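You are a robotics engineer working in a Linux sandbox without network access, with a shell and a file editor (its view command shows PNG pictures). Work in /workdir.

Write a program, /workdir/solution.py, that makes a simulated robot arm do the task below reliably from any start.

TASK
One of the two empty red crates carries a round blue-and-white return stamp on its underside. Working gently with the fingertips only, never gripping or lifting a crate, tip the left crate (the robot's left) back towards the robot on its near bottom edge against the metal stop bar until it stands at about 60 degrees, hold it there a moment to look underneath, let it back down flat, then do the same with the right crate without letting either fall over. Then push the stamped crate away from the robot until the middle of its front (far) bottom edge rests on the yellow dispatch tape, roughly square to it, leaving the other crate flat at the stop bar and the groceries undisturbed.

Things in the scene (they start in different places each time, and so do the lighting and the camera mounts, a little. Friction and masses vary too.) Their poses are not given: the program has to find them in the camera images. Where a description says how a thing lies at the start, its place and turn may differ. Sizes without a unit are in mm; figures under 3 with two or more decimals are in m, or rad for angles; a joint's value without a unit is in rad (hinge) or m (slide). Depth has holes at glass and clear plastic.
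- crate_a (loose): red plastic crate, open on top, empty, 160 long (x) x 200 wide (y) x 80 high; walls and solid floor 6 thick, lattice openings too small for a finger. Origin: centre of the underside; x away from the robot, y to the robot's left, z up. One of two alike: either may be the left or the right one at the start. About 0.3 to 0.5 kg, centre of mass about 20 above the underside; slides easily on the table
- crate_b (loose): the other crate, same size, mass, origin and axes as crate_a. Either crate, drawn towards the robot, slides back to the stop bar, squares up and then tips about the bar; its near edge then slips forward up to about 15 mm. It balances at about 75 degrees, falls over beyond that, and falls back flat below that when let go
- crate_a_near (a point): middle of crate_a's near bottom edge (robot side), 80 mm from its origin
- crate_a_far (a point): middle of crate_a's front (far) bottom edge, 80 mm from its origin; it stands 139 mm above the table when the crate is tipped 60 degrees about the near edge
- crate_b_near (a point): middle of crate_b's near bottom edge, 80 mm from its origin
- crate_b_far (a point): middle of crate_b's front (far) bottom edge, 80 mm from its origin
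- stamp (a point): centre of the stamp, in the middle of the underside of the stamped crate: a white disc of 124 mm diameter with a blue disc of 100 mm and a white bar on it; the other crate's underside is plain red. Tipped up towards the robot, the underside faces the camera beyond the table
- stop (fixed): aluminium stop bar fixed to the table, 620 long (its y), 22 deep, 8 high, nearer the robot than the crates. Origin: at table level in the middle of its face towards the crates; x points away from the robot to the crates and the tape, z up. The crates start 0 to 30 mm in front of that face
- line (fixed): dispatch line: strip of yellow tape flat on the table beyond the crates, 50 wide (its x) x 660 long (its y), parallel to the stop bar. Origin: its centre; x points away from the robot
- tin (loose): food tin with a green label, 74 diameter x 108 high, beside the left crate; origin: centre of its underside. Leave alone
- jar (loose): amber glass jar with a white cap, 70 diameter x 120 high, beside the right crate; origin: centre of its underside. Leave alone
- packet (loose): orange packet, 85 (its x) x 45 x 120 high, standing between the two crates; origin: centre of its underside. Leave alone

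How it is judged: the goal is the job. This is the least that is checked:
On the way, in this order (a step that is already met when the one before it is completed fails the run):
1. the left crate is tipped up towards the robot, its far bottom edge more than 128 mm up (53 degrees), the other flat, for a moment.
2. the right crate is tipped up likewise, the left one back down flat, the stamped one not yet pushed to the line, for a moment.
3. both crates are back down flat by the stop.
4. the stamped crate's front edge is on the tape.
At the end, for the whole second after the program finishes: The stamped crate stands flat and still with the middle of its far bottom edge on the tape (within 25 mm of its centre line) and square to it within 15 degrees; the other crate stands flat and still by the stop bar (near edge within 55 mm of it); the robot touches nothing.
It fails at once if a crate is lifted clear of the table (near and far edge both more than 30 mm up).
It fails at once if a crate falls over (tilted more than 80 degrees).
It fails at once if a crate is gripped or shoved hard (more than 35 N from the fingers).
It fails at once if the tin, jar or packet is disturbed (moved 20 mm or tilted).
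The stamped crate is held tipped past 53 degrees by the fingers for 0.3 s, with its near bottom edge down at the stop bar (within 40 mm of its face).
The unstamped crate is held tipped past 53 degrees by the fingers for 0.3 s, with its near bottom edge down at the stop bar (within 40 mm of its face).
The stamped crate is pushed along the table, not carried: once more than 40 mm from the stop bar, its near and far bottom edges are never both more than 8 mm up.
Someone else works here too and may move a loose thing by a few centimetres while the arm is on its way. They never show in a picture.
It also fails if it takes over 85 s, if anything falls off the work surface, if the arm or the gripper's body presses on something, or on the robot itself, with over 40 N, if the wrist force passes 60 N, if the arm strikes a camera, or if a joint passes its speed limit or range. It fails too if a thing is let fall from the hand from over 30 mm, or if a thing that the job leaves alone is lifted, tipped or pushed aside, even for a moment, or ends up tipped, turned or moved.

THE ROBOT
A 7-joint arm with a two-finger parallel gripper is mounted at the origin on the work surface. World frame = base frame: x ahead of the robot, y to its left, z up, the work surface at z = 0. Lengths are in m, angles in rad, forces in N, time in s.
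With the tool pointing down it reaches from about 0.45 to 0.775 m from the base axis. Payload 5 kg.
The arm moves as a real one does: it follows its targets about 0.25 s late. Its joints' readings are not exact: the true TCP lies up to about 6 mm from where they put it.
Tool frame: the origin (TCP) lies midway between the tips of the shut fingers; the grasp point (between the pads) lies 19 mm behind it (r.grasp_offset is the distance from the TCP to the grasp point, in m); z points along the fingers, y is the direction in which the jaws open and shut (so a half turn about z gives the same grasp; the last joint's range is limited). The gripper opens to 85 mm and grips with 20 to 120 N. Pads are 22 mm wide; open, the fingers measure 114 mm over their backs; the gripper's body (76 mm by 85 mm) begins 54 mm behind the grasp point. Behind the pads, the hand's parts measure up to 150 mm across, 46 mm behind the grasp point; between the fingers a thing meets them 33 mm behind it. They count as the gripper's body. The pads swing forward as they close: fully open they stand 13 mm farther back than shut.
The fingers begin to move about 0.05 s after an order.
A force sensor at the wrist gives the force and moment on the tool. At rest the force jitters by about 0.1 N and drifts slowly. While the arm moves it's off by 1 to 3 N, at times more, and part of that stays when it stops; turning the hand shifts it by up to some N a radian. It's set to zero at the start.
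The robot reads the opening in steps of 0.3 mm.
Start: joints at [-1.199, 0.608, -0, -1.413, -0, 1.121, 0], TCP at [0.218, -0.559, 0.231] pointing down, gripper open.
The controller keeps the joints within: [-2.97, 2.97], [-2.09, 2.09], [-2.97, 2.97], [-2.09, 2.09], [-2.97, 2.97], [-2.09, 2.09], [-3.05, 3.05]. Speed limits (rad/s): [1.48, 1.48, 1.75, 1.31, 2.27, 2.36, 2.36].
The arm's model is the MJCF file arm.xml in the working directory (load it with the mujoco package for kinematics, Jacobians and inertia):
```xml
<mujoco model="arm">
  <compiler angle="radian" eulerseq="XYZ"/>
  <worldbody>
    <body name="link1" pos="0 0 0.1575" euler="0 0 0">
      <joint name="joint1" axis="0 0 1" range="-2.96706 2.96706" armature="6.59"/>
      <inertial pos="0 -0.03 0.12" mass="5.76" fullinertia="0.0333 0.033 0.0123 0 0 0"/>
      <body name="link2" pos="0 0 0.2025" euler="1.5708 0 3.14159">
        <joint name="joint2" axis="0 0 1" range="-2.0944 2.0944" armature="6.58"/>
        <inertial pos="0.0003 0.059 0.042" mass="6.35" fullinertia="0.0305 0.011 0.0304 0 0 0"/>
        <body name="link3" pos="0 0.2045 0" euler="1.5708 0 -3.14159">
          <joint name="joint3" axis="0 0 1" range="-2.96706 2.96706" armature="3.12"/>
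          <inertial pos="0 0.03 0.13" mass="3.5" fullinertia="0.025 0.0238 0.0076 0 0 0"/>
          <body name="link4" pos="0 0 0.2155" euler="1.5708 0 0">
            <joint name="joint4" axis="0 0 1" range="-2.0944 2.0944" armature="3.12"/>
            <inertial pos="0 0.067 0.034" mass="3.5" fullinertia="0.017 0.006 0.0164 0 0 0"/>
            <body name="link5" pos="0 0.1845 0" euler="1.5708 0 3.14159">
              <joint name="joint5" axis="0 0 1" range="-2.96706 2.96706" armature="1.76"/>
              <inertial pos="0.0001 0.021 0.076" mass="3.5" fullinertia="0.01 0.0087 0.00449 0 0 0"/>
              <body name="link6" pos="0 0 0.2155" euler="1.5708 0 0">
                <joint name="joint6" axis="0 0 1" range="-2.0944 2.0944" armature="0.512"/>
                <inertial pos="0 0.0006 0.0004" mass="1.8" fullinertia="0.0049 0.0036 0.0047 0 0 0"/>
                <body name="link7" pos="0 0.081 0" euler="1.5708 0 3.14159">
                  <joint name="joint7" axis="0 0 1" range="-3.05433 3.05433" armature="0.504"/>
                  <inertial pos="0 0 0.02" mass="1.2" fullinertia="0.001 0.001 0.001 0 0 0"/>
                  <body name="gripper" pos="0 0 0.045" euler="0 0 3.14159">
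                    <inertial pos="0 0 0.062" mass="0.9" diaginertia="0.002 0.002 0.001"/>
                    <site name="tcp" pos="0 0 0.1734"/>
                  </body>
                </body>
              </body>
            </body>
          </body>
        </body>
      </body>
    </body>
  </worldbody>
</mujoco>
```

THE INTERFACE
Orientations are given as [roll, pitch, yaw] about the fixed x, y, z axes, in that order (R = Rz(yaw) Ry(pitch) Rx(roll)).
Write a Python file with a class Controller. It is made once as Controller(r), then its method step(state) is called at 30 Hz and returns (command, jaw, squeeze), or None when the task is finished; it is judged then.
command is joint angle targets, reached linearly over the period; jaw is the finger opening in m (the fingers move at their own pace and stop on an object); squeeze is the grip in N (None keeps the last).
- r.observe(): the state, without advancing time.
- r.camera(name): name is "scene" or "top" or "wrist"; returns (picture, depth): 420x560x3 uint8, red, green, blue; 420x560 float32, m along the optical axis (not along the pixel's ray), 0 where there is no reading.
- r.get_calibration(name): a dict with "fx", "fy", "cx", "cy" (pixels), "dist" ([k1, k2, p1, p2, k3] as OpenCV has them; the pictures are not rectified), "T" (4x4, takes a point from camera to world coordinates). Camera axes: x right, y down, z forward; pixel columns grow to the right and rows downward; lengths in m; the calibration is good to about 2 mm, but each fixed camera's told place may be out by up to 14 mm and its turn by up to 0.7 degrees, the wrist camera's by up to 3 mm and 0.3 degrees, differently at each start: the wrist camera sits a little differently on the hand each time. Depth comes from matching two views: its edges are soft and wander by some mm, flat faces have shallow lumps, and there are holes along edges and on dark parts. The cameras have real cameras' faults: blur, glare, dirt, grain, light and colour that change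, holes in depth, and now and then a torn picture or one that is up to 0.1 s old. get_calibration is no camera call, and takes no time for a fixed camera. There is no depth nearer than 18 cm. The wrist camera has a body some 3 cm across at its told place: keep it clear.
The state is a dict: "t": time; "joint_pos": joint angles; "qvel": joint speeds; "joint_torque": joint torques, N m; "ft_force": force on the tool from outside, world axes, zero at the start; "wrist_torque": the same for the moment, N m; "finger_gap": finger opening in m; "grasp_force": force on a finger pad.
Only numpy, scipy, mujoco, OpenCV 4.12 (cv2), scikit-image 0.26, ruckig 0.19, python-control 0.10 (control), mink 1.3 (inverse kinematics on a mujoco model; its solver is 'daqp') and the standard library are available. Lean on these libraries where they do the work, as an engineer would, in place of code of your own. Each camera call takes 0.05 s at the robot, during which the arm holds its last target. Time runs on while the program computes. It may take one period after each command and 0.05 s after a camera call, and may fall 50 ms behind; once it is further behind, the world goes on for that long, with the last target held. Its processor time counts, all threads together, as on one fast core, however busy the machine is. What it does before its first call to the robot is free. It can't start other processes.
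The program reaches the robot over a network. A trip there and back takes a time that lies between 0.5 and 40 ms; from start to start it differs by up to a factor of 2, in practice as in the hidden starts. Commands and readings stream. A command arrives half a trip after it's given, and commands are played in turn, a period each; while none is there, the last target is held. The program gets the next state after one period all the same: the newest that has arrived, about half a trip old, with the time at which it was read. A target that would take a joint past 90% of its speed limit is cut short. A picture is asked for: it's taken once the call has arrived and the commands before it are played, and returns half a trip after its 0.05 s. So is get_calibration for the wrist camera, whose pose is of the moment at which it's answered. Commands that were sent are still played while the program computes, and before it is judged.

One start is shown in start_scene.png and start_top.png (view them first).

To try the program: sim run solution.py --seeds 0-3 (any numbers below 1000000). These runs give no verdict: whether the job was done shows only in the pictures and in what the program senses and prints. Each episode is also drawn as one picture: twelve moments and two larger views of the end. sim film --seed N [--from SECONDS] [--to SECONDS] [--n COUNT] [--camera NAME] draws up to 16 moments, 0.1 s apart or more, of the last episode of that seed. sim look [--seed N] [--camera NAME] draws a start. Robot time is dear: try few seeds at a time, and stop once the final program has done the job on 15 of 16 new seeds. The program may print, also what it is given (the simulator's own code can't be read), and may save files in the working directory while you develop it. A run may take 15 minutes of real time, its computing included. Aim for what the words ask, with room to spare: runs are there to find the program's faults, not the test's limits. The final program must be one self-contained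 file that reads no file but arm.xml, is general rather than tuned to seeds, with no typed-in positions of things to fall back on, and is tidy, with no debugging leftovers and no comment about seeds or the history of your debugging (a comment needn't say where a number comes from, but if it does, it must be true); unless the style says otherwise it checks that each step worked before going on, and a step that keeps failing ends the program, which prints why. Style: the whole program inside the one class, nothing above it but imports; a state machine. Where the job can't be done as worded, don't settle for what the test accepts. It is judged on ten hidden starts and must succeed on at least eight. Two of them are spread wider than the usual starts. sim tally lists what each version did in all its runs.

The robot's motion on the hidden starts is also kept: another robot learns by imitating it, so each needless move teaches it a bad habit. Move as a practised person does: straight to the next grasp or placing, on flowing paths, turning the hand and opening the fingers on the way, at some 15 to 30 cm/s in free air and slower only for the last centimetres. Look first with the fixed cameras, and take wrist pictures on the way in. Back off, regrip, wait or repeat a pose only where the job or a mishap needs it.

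View /workdir/start_scene.png

View /workdir/start_top.png

```bash
cd /workdir; ls -la; sim --help; nproc; which python python3; python3 -V
```

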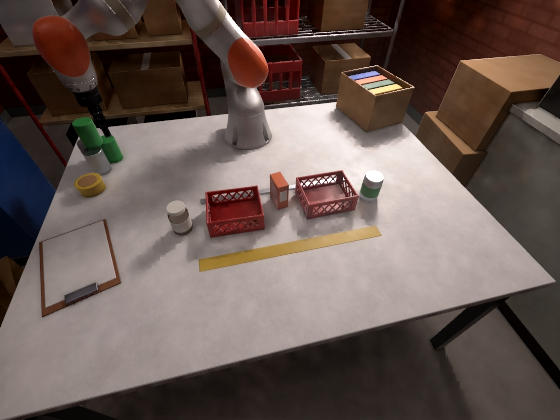

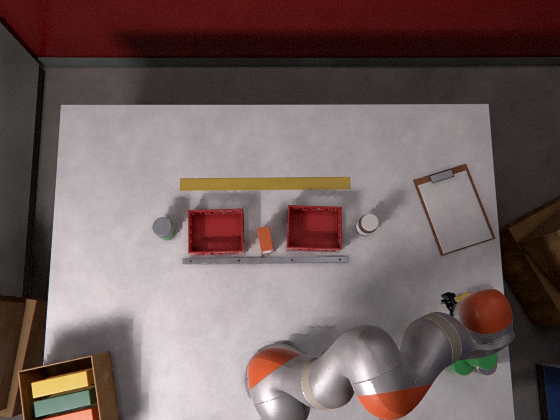

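```text
total 632
drwxr-xr-x  3 agent agent   4096 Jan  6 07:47 .
drwxr-xr-x 23 root  root    4096 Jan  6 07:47 ..
-rw-r--r--  1 agent agent   2247 Jan  1  1970 arm.xml
drwxr-xr-x  2 agent agent   4096 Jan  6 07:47 pics
-rw-r--r--  1 agent agent 263664 Jan  1  1970 start_scene.png
-rw-r--r--  1 agent agent 361676 Jan  1  1970 start_top.png
usage: sim [-h] {run,look,film,tally} ...

positional arguments:
  {run,look,film,tally}

options:
  -h, --help            show this help message and exit
4
/bin/python
/bin/python3
Python 3.13.15
```

```bash
cd /workdir; for c in run look film tally; do sim $c --help; done; ls pics; sim tally
cat > grab.py <<'E'
import numpy as np, pickle, time, os
class Controller:
    def __init__(s,r):
        s.r=r
    def step(s,st):
        d={'st':st}
        for n in ('top','scene','wrist'):
            d[n]=[s.r.camera(n) for _ in range(2)]; d[n+'_cal']=s.r.get_calibration(n)
        print(st, s.r.grasp_offset, [a for a in dir(s.r) if a[0]!='_'])
        for n in ('top','scene','wrist'): print(n,d[n+'_cal'])
        os.makedirs('data',exist_ok=True)
        pickle.dump(d,open('data/g_%d.pkl'%time.time_ns(),'wb'))
        return None
E
sim run grab.py --seeds 0-7
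```

```text
usage: sim run [-h] [--seeds SEEDS] [--film] program

positional arguments:
  program

options:
  -h, --help     show this help message and exit
  --seeds SEEDS
  --film
usage: sim look [-h] [--seed SEED] [--camera CAMERA]

options:
  -h, --help       show this help message and exit
  --seed SEED
  --camera CAMERA
usage: sim film [-h] [--seed SEED] [--from START] [--to STOP] [--n N]
                [--camera CAMERA]

options:
  -h, --help       show this help message and exit
  --seed SEED
  --from START
  --to STOP
  --n N
  --camera CAMERA
usage: sim tally [-h] [program]

positional arguments:
  program

options:
  -h, --help  show this help message and exit
no runs yet
seed 0: ran (1.77 s)
  peaks (forces smoothed over 0.04 s; joint_speed as a share of its limit): {'wrist_N': 0.02, 'joint_speed': 0.0}
  printed:
    {'t': 0.0, 'joint_pos': array([-1.19900600e+00,  6.07796799e-01,  1.15184290e-05, -1.41319743e+00,
            7.19461820e-08,  1.12058583e+00,  1.12873610e-05]), 'qvel': array([-0.00217034, -0.00072018, -0.00145829,  0.00060164,  0.000982  ,
            0.00447818,  0.00037133]), 'joint_torque': array([-4.04721224e-03, -5.84442332e+01, -5.43005887e-01,  2.38064950e+01,
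           -6.42673837e-01,  2.37458051e-02,  4.50930448e-03]), 'ft_force': array([0., 0., 0.]), 'wrist_torque': array([-0.00417011, -0.00269738, -0.0062725 ]), 'grasp_force': 0.0, 'finger_gap': 0.085386} 0.0187 ['Unreachable', 'camera', 'get_calibration', 'grasp_offset', 'observe']
    top {'fx': 533.75, 'fy': 533.75, 'cx': 279.58750000000003, 'cy': 219.65, 'dist': array([0.0198, 0.    , 0.    , 0.    , 0.    ]), 'T': array([[ 5.19713645e-03, -9.82791499e-01,  1.84645223e-01,
             2.11071610e-01],
           [-9.99985823e-01, -5.32180689e-03, -1.79608248e-04,
             2.90283425e-03],
           [ 1.15916368e-03, -1.84641672e-01, -9.82805224e-01,
             1.99670921e+00],
           [ 0.00000000e+00,  0.00000000e+00,  0.00000000e+00,
             1.00000000e+00]])}
    scene {'fx': 288.98333333333335, 'fy': 288.98333333333335, 'cx': 279.5, 'cy': 209.5, 'dist': array([-0.0033,  0.0014,  0.    ,  0.    ,  0.    ]), 'T': array([[ 0.22990109,  0.72874038, -0.64504492,  1.29173122],
           [ 0.9731612 , -0.16523604,  0.1601697 , -0.17731262],
           [ 0.01013745, -0.66455588, -0.7471698 ,  0.87476096],
           [ 0.        ,  0.        ,  0.        ,  1.        ]])}
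    wrist {'fx': 297.66625, 'fy': 297.26375, 'cx': 279.5, 'cy': 209.5, 'dist': array([-0.19051,  0.02   ,  0.     ,  0.     ,  0.     ]), 'T': array([[-9.31697016e-01, -3.49517404e-01, -9.88850532e-02,
             2.56712584e-01],
           [-3.63235832e-01,  8.96032621e-01,  2.55314067e-01,
            -6.20001634e-01],
           [-6.32476752e-04,  2.73793949e-01, -9.61788164e-01,
             3.73830069e-01],
           [ 0.00000000e+00,  0.00000000e+00,  0.00000000e+00,
             1.00000000e+00]])}
seed 1: ran (1.85 s)
  peaks (forces smoothed over 0.04 s; joint_speed as a share of its limit): {'wrist_N': 0.02, 'joint_speed': 0.0}
  printed:
    {'t': 0.0, 'joint_pos': array([-1.19899870e+00,  6.07803494e-01,  1.33137281e-06, -1.41320470e+00,
            2.13543477e-06,  1.12060515e+00, -3.15091631e-06]), 'qvel': array([-1.86783113e-03,  4.80750111e-05,  2.48850553e-03,  2.39125262e-03,
            1.24167604e-03,  2.90792875e-03,  9.64000823e-04]), 'joint_torque': array([-3.38330488e-03, -5.84392931e+01, -5.40631001e-01,  2.38123756e+01,
           -6.38273257e-01,  2.56431501e-02,  4.43195578e-03]), 'ft_force': array([0., 0., 0.]), 'wrist_torque': array([ 0.00618977, -0.0141619 ,  0.00418994]), 'grasp_force': 0.0, 'finger_gap': 0.085386} 0.0187 ['Unreachable', 'camera', 'get_calibration', 'grasp_offset', 'observe']
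    top {'fx': 533.75, 'fy': 533.75, 'cx': 279.58750000000003, 'cy': 219.65, 'dist': array([0.0198, 0.    , 0.    , 0.    , 0.    ]), 'T': array([[ 0.0144012 , -0.98176155,  0.18957019,  0.20053696],
           [-0.9998511 , -0.01594203, -0.00660555,  0.02659868],
           [ 0.00950721, -0.18944684, -0.98184495,  1.97224496],
           [ 0.        ,  0.        ,  0.        ,  1.        ]])}
    scene {'fx': 288.98333333333335, 'fy': 288.98333333333335, 'cx': 279.5, 'cy': 209.5, 'dist': array([-0.0033,  0.0014,  0.    ,  0.    ,  0.    ]), 'T': array([[ 0.22812308,  0.75307709, -0.61711811,  1.27934298],
           [ 0.97359525, -0.18196958,  0.13783816, -0.15422777],
           [-0.00849397, -0.63226732, -0.77470374,  0.86753732],
           [ 0.        ,  0.        ,  0.        ,  1.        ]])}
    wrist {'fx': 297.66625, 'fy': 297.26375, 'cx': 279.5, 'cy': 209.5, 'dist': array([-0.19051,  0.02   ,  0.     ,  0.     ,  0.     ]), 'T': array([[-9.31696946e-01, -3.49517545e-01, -9.88852157e-02,
             2.56712756e-01],
           [-3.63236012e-01,  8.96032560e-01,  2.55314024e-01,
            -6.20001581e-01],
           [-6.32357716e-04,  2.73793968e-01, -9.61788159e-01,
             3.73829882e-01],
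           [ 0.00000000e+00,  0.00000000e+00,  0.00000000e+00,
             1.00000000e+00]])}
seed 2: ran (1.79 s)
  peaks (forces smoothed over 0.04 s; joint_speed as a share of its limit): {'wrist_N': 0.02, 'joint_speed': 0.0}
  printed:
    {'t': 0.0, 'joint_pos': array([-1.19898887e+00,  6.07803744e-01,  6.02946167e-06, -1.41319811e+00,
           -5.81190591e-06,  1.12061101e+00,  1.71723055e-06]), 'qvel': array([ 0.0011879 ,  0.00087345,  0.00149469, -0.0009065 ,  0.0009863 ,
            0.00185239,  0.00032454]), 'joint_torque': array([-4.13633356e-03, -5.84438275e+01, -5.48014373e-01,  2.38064411e+01,
           -6.41320443e-01,  2.40810828e-02, -8.34196111e-04]), 'ft_force': array([0., 0., 0.]), 'wrist_torque': array([ 0.00155887,  0.00813273, -0.00442939]), 'grasp_force': 0.0, 'finger_gap': 0.085386} 0.0187 ['Unreachable', 'camera', 'get_calibration', 'grasp_offset', 'observe']
    top {'fx': 533.75, 'fy': 533.75, 'cx': 279.58750000000003, 'cy': 219.65, 'dist': array([0.0198, 0.    , 0.    , 0.    , 0.    ]), 'T': array([[ 1.07485788e-03, -9.81797217e-01,  1.89929117e-01,
             2.05369034e-01],
           [-9.99800498e-01,  2.73308629e-03,  1.97862235e-02,
            -5.88583713e-03],
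           [-1.99451519e-02, -1.89912493e-01, -9.81598409e-01,
             1.98242908e+00],
           [ 0.00000000e+00,  0.00000000e+00,  0.00000000e+00,
             1.00000000e+00]])}
    scene {'fx': 288.98333333333335, 'fy': 288.98333333333335, 'cx': 279.5, 'cy': 209.5, 'dist': array([-0.0033,  0.0014,  0.    ,  0.    ,  0.    ]), 'T': array([[ 0.22223993,  0.74142711, -0.63316289,  1.26168874],
           [ 0.97480982, -0.15641582,  0.15899658, -0.14462875],
           [ 0.01884768, -0.65254879, -0.75751227,  0.86135523],
           [ 0.        ,  0.        ,  0.        ,  1.        ]])}
    wrist {'fx': 297.66625, 'fy': 297.26375, 'cx': 279.5, 'cy': 209.5, 'dist': array([-0.19051,  0.02   ,  0.     ,  0.     ,  0.     ]), 'T': array([[-9.31696925e-01, -3.49517676e-01, -9.88849572e-02,
             2.56718409e-01],
           [-3.63236067e-01,  8.96032537e-01,  2.55314028e-01,
            -6.20000044e-01],
           [-6.32626607e-04,  2.73793878e-01, -9.61788185e-01,
             3.73827080e-01],
           [ 0.00000000e+00,  0.00000000e+00,  0.00000000e+00,
             1.00000000e+00]])}
seed 3: ran (1.76 s)
  peaks (forces smoothed over 0.04 s; joint_speed as a share of its limit): {'wrist_N': 0.02, 'joint_speed': 0.0}
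  printed:
    {'t': 0.0, 'joint_pos': array([-1.19899595e+00,  6.07802430e-01, -1.26643135e-06, -1.41319894e+00,
            1.19667889e-05,  1.12060130e+00,  4.02061097e-06]), 'qvel': array([ 1.08079289e-04,  1.28173385e-03, -1.53279703e-04, -4.24844440e-04,
           -1.59323763e-05,  7.89826444e-05,  5.47659832e-05]), 'joint_torque': array([ 8.79156924e-04, -5.84417179e+01, -5.45435200e-01,  2.38019295e+01,
           -6.41448877e-01,  2.69484415e-02,  5.46297605e-03]), 'ft_force': array([0., 0., 0.]), 'wrist_torque': array([-0.00411956, -0.00572693, -0.00875747]), 'grasp_force': 0.0, 'finger_gap': 0.085386} 0.0187 ['Unreachable', 'camera', 'get_calibration', 'grasp_offset', 'observe']
    top {'fx': 533.75, 'fy': 533.75, 'cx': 279.58750000000003, 'cy': 219.65, 'dist': array([0.0198, 0.    , 0.    , 0.    , 0.    ]), 'T': array([[ 0.01508197, -0.98669932,  0.16185484,  0.23334331],
           [-0.99987355, -0.01569894, -0.00253355, -0.00890297],
           [ 0.0050408 , -0.16179616, -0.98681133,  2.01365136],
           [ 0.        ,  0.        ,  0.        ,  1.        ]])}
    scene {'fx': 288.98333333333335, 'fy': 288.98333333333335, 'cx': 279.5, 'cy': 209.5, 'dist': array([-0.0033,  0.0014,  0.    ,  0.    ,  0.    ]), 'T': array([[ 0.20133824,  0.73899371, -0.64292396,  1.28129904],
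           [ 0.97950886, -0.15526695,  0.12827535, -0.14303211],
           [-0.00503017, -0.65557645, -0.75511206,  0.86261563],
           [ 0.        ,  0.        ,  0.        ,  1.        ]])}
    wrist {'fx': 297.66625, 'fy': 297.26375, 'cx': 279.5, 'cy': 209.5, 'dist': array([-0.19051,  0.02   ,  0.     ,  0.     ,  0.     ]), 'T': array([[-9.31697026e-01, -3.49517386e-01, -9.88850305e-02,
             2.56714611e-01],
           [-3.63235808e-01,  8.96032601e-01,  2.55314171e-01,
            -6.20001151e-01],
           [-6.32530633e-04,  2.73794038e-01, -9.61788139e-01,
             3.73830311e-01],
           [ 0.00000000e+00,  0.00000000e+00,  0.00000000e+00,
             1.00000000e+00]])}
seed 4: ran (1.77 s)
  peaks (forces smoothed over 0.04 s; joint_speed as a share of its limit): {'wrist_N': 0.02, 'joint_speed': 0.0}
  printed:
    {'t': 0.0, 'joint_pos': array([-1.19899698e+00,  6.07803801e-01,  3.96673838e-06, -1.41319308e+00,
            3.65919243e-06,  1.12060080e+00, -1.18310058e-05]), 'qvel': array([-6.99768785e-04, -7.82078920e-04, -6.94750921e-04,  1.08952052e-03,
            7.77470693e-04,  9.23289373e-04,  4.94023314e-05]), 'joint_torque': array([-2.36349242e-03, -5.84478256e+01, -5.47240473e-01,  2.38073471e+01,
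           -6.43696190e-01,  3.05846256e-02, -2.03093503e-03]), 'ft_force': array([0., 0., 0.]), 'wrist_torque': array([ 0.01626628, -0.01168312,  0.01746813]), 'grasp_force': 0.0, 'finger_gap': 0.085386} 0.0187 ['Unreachable', 'camera', 'get_calibration', 'grasp_offset', 'observe']
    top {'fx': 533.75, 'fy': 533.75, 'cx': 279.58750000000003, 'cy': 219.65, 'dist': array([0.0198, 0.    , 0.    , 0.    , 0.    ]), 'T': array([[-3.22120378e-02, -9.82128514e-01,  1.85434532e-01,
             2.18867132e-01],
           [-9.99459612e-01,  3.28674825e-02,  4.60869038e-04,
            -3.73829999e-03],
           [-6.54739887e-03, -1.85319480e-01, -9.82656513e-01,
             1.99253362e+00],
           [ 0.00000000e+00,  0.00000000e+00,  0.00000000e+00,
             1.00000000e+00]])}
    scene {'fx': 288.98333333333335, 'fy': 288.98333333333335, 'cx': 279.5, 'cy': 209.5, 'dist': array([-0.0033,  0.0014,  0.    ,  0.    ,  0.    ]), 'T': array([[ 0.18725759,  0.71005791, -0.67878742,  1.30394388],
           [ 0.98224874, -0.1275792 ,  0.13751715, -0.15480748],
           [ 0.01104598, -0.69248921, -0.72134366,  0.86375227],
           [ 0.        ,  0.        ,  0.        ,  1.        ]])}
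    wrist {'fx': 297.66625, 'fy': 297.26375, 'cx': 279.5, 'cy': 209.5, 'dist': array([-0.19051,  0.02   ,  0.     ,  0.     ,  0.     ]), 'T': array([[-9.31696977e-01, -3.49517500e-01, -9.88850861e-02,
             2.56710801e-01],
           [-3.63235933e-01,  8.96032548e-01,  2.55314178e-01,
            -6.20002019e-01],
           [-6.32517609e-04,  2.73794065e-01, -9.61788132e-01,
             3.73830147e-01],
           [ 0.00000000e+00,  0.00000000e+00,  0.00000000e+00,
             1.00000000e+00]])}
seed 5: ran (1.75 s)
  peaks (forces smoothed over 0.04 s; joint_speed as a share of its limit): {'wrist_N': 0.02, 'joint_speed': 0.0}
  printed:
    {'t': 0.0, 'joint_pos': array([-1.19899540e+00,  6.07796056e-01,  2.06735800e-06, -1.41321008e+00,
            5.04683686e-06,  1.12059163e+00, -1.40434372e-05]), 'qvel': array([-0.00111631, -0.00169718,  0.00088403,  0.00056939,  0.00089592,
           -0.00127141, -0.00114999]), 'joint_torque': array([-3.02988551e-04, -5.84490254e+01, -5.42712792e-01,  2.37996556e+01,
           -6.44587643e-01,  2.28542166e-02,  6.52528513e-03]), 'ft_force': array([0., 0., 0.]), 'wrist_torque': array([-0.00137469,  0.0036796 ,  0.00589844]), 'grasp_force': 0.0, 'finger_gap': 0.085386} 0.0187 ['Unreachable', 'camera', 'get_calibration', 'grasp_offset', 'observe']
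    top {'fx': 533.75, 'fy': 533.75, 'cx': 279.58750000000003, 'cy': 219.65, 'dist': array([0.0198, 0.    , 0.    , 0.    , 0.    ]), 'T': array([[-0.01225476, -0.98318474,  0.18220205,  0.20853024],
           [-0.9999201 ,  0.01148433, -0.00528295,  0.00304036],
           [ 0.00310165, -0.18225224, -0.98324692,  2.00256862],
           [ 0.        ,  0.        ,  0.        ,  1.        ]])}
    scene {'fx': 288.98333333333335, 'fy': 288.98333333333335, 'cx': 279.5, 'cy': 209.5, 'dist': array([-0.0033,  0.0014,  0.    ,  0.    ,  0.    ]), 'T': array([[ 0.20132247,  0.72943389, -0.65375489,  1.30772206],
           [ 0.97950678, -0.15399064,  0.12982042, -0.15106758],
           [-0.00597672, -0.66649312, -0.74548722,  0.86801095],
           [ 0.        ,  0.        ,  0.        ,  1.        ]])}
    wrist {'fx': 297.66625, 'fy': 297.26375, 'cx': 279.5, 'cy': 209.5, 'dist': array([-0.19051,  0.02   ,  0.     ,  0.     ,  0.     ]), 'T': array([[-9.31696981e-01, -3.49517477e-01, -9.88851259e-02,
             2.56718472e-01],
           [-3.63235922e-01,  8.96032624e-01,  2.55313929e-01,
            -6.20000073e-01],
           [-6.32381589e-04,  2.73793847e-01, -9.61788194e-01,
             3.73827387e-01],
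           [ 0.00000000e+00,  0.00000000e+00,  0.00000000e+00,
             1.00000000e+00]])}
seed 6: ran (1.86 s)
  peaks (forces smoothed over 0.04 s; joint_speed as a share of its limit): {'wrist_N': 0.02, 'joint_speed': 0.0}
  printed:
    {'t': 0.0, 'joint_pos': array([-1.19900666e+00,  6.07794856e-01,  1.80351644e-06, -1.41320207e+00,
           -8.23948376e-06,  1.12060975e+00, -1.40479437e-06]), 'qvel': array([ 3.47202068e-05, -9.44024286e-04, -4.05180974e-04,  1.24253583e-03,
            4.05111969e-04,  7.96901927e-04,  2.45309733e-04]), 'joint_torque': array([ 1.82595327e-03, -5.84395491e+01, -5.42795060e-01,  2.38073812e+01,
           -6.46770548e-01,  2.66133129e-02,  9.82873393e-04]), 'ft_force': array([0., 0., 0.]), 'wrist_torque': array([0.00715625, 0.00260424, 0.00331912]), 'grasp_force': 0.0, 'finger_gap': 0.085386} 0.0187 ['Unreachable', 'camera', 'get_calibration', 'grasp_offset', 'observe']
    top {'fx': 533.75, 'fy': 533.75, 'cx': 279.58750000000003, 'cy': 219.65, 'dist': array([0.0198, 0.    , 0.    , 0.    , 0.    ]), 'T': array([[ 0.02134054, -0.97932492,  0.20116483,  0.1968031 ],
           [-0.99965842, -0.02393813, -0.01048869,  0.00993683],
           [ 0.01508735, -0.20087228, -0.97950125,  1.97500967],
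           [ 0.        ,  0.        ,  0.        ,  1.        ]])}
    scene {'fx': 288.98333333333335, 'fy': 288.98333333333335, 'cx': 279.5, 'cy': 209.5, 'dist': array([-0.0033,  0.0014,  0.    ,  0.    ,  0.    ]), 'T': array([[ 0.18425093,  0.74205888, -0.64451549,  1.29566968],
           [ 0.98279243, -0.13037939,  0.13084439, -0.1426149 ],
           [ 0.01306271, -0.65753315, -0.75331237,  0.87858577],
           [ 0.        ,  0.        ,  0.        ,  1.        ]])}
    wrist {'fx': 297.66625, 'fy': 297.26375, 'cx': 279.5, 'cy': 209.5, 'dist': array([-0.19051,  0.02   ,  0.     ,  0.     ,  0.     ]), 'T': array([[-9.31696897e-01, -3.49517725e-01, -9.88850491e-02,
             2.56713089e-01],
           [-3.63236139e-01,  8.96032472e-01,  2.55314154e-01,
            -6.20001516e-01],
           [-6.32607281e-04,  2.73794029e-01, -9.61788142e-01,
             3.73830389e-01],
           [ 0.00000000e+00,  0.00000000e+00,  0.00000000e+00,
             1.00000000e+00]])}
seed 7: ran (1.85 s)
  peaks (forces smoothed over 0.04 s; joint_speed as a share of its limit): {'wrist_N': 0.02, 'joint_speed': 0.0}
  printed:
    {'t': 0.0, 'joint_pos': array([-1.19900398e+00,  6.07804051e-01,  2.47105858e-07, -1.41321288e+00,
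            3.71807806e-06,  1.12059399e+00, -1.78875782e-06]), 'qvel': array([-8.00996615e-06,  3.18149412e-04,  1.95259916e-03, -5.83940314e-04,
            7.46377266e-04,  2.14699199e-03, -7.25271541e-04]), 'joint_torque': array([ 6.08938552e-03, -5.84472530e+01, -5.51011211e-01,  2.38119527e+01,
           -6.44059415e-01,  1.84346928e-02,  4.87239147e-03]), 'ft_force': array([0., 0., 0.]), 'wrist_torque': array([-0.00873545,  0.00585   ,  0.01584801]), 'grasp_force': 0.0, 'finger_gap': 0.085386} 0.0187 ['Unreachable', 'camera', 'get_calibration', 'grasp_offset', 'observe']
    top {'fx': 533.75, 'fy': 533.75, 'cx': 279.58750000000003, 'cy': 219.65, 'dist': array([0.0198, 0.    , 0.    , 0.    , 0.    ]), 'T': array([[ 3.30099338e-02, -9.78245184e-01,  2.04808947e-01,
             1.83388134e-01],
           [-9.99448355e-01, -3.15606499e-02,  1.03397352e-02,
             1.57482802e-03],
           [-3.65089272e-03, -2.05037279e-01, -9.78747355e-01,
             1.98279060e+00],
           [ 0.00000000e+00,  0.00000000e+00,  0.00000000e+00,
             1.00000000e+00]])}
    scene {'fx': 288.98333333333335, 'fy': 288.98333333333335, 'cx': 279.5, 'cy': 209.5, 'dist': array([-0.0033,  0.0014,  0.    ,  0.    ,  0.    ]), 'T': array([[ 0.25890463,  0.72699267, -0.63596387,  1.2647516 ],
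           [ 0.9657627 , -0.20605507,  0.15761887, -0.1642568 ],
           [-0.01645582, -0.65499844, -0.75545102,  0.84492666],
           [ 0.        ,  0.        ,  0.        ,  1.        ]])}
    wrist {'fx': 297.66625, 'fy': 297.26375, 'cx': 279.5, 'cy': 209.5, 'dist': array([-0.19051,  0.02   ,  0.     ,  0.     ,  0.     ]), 'T': array([[-9.31696946e-01, -3.49517545e-01, -9.88852157e-02,
             2.56710571e-01],
           [-3.63236012e-01,  8.96032560e-01,  2.55314024e-01,
            -6.20002238e-01],
           [-6.32357716e-04,  2.73793968e-01, -9.61788159e-01,
             3.73832115e-01],
           [ 0.00000000e+00,  0.00000000e+00,  0.00000000e+00,
             1.00000000e+00]])}
8 run
```

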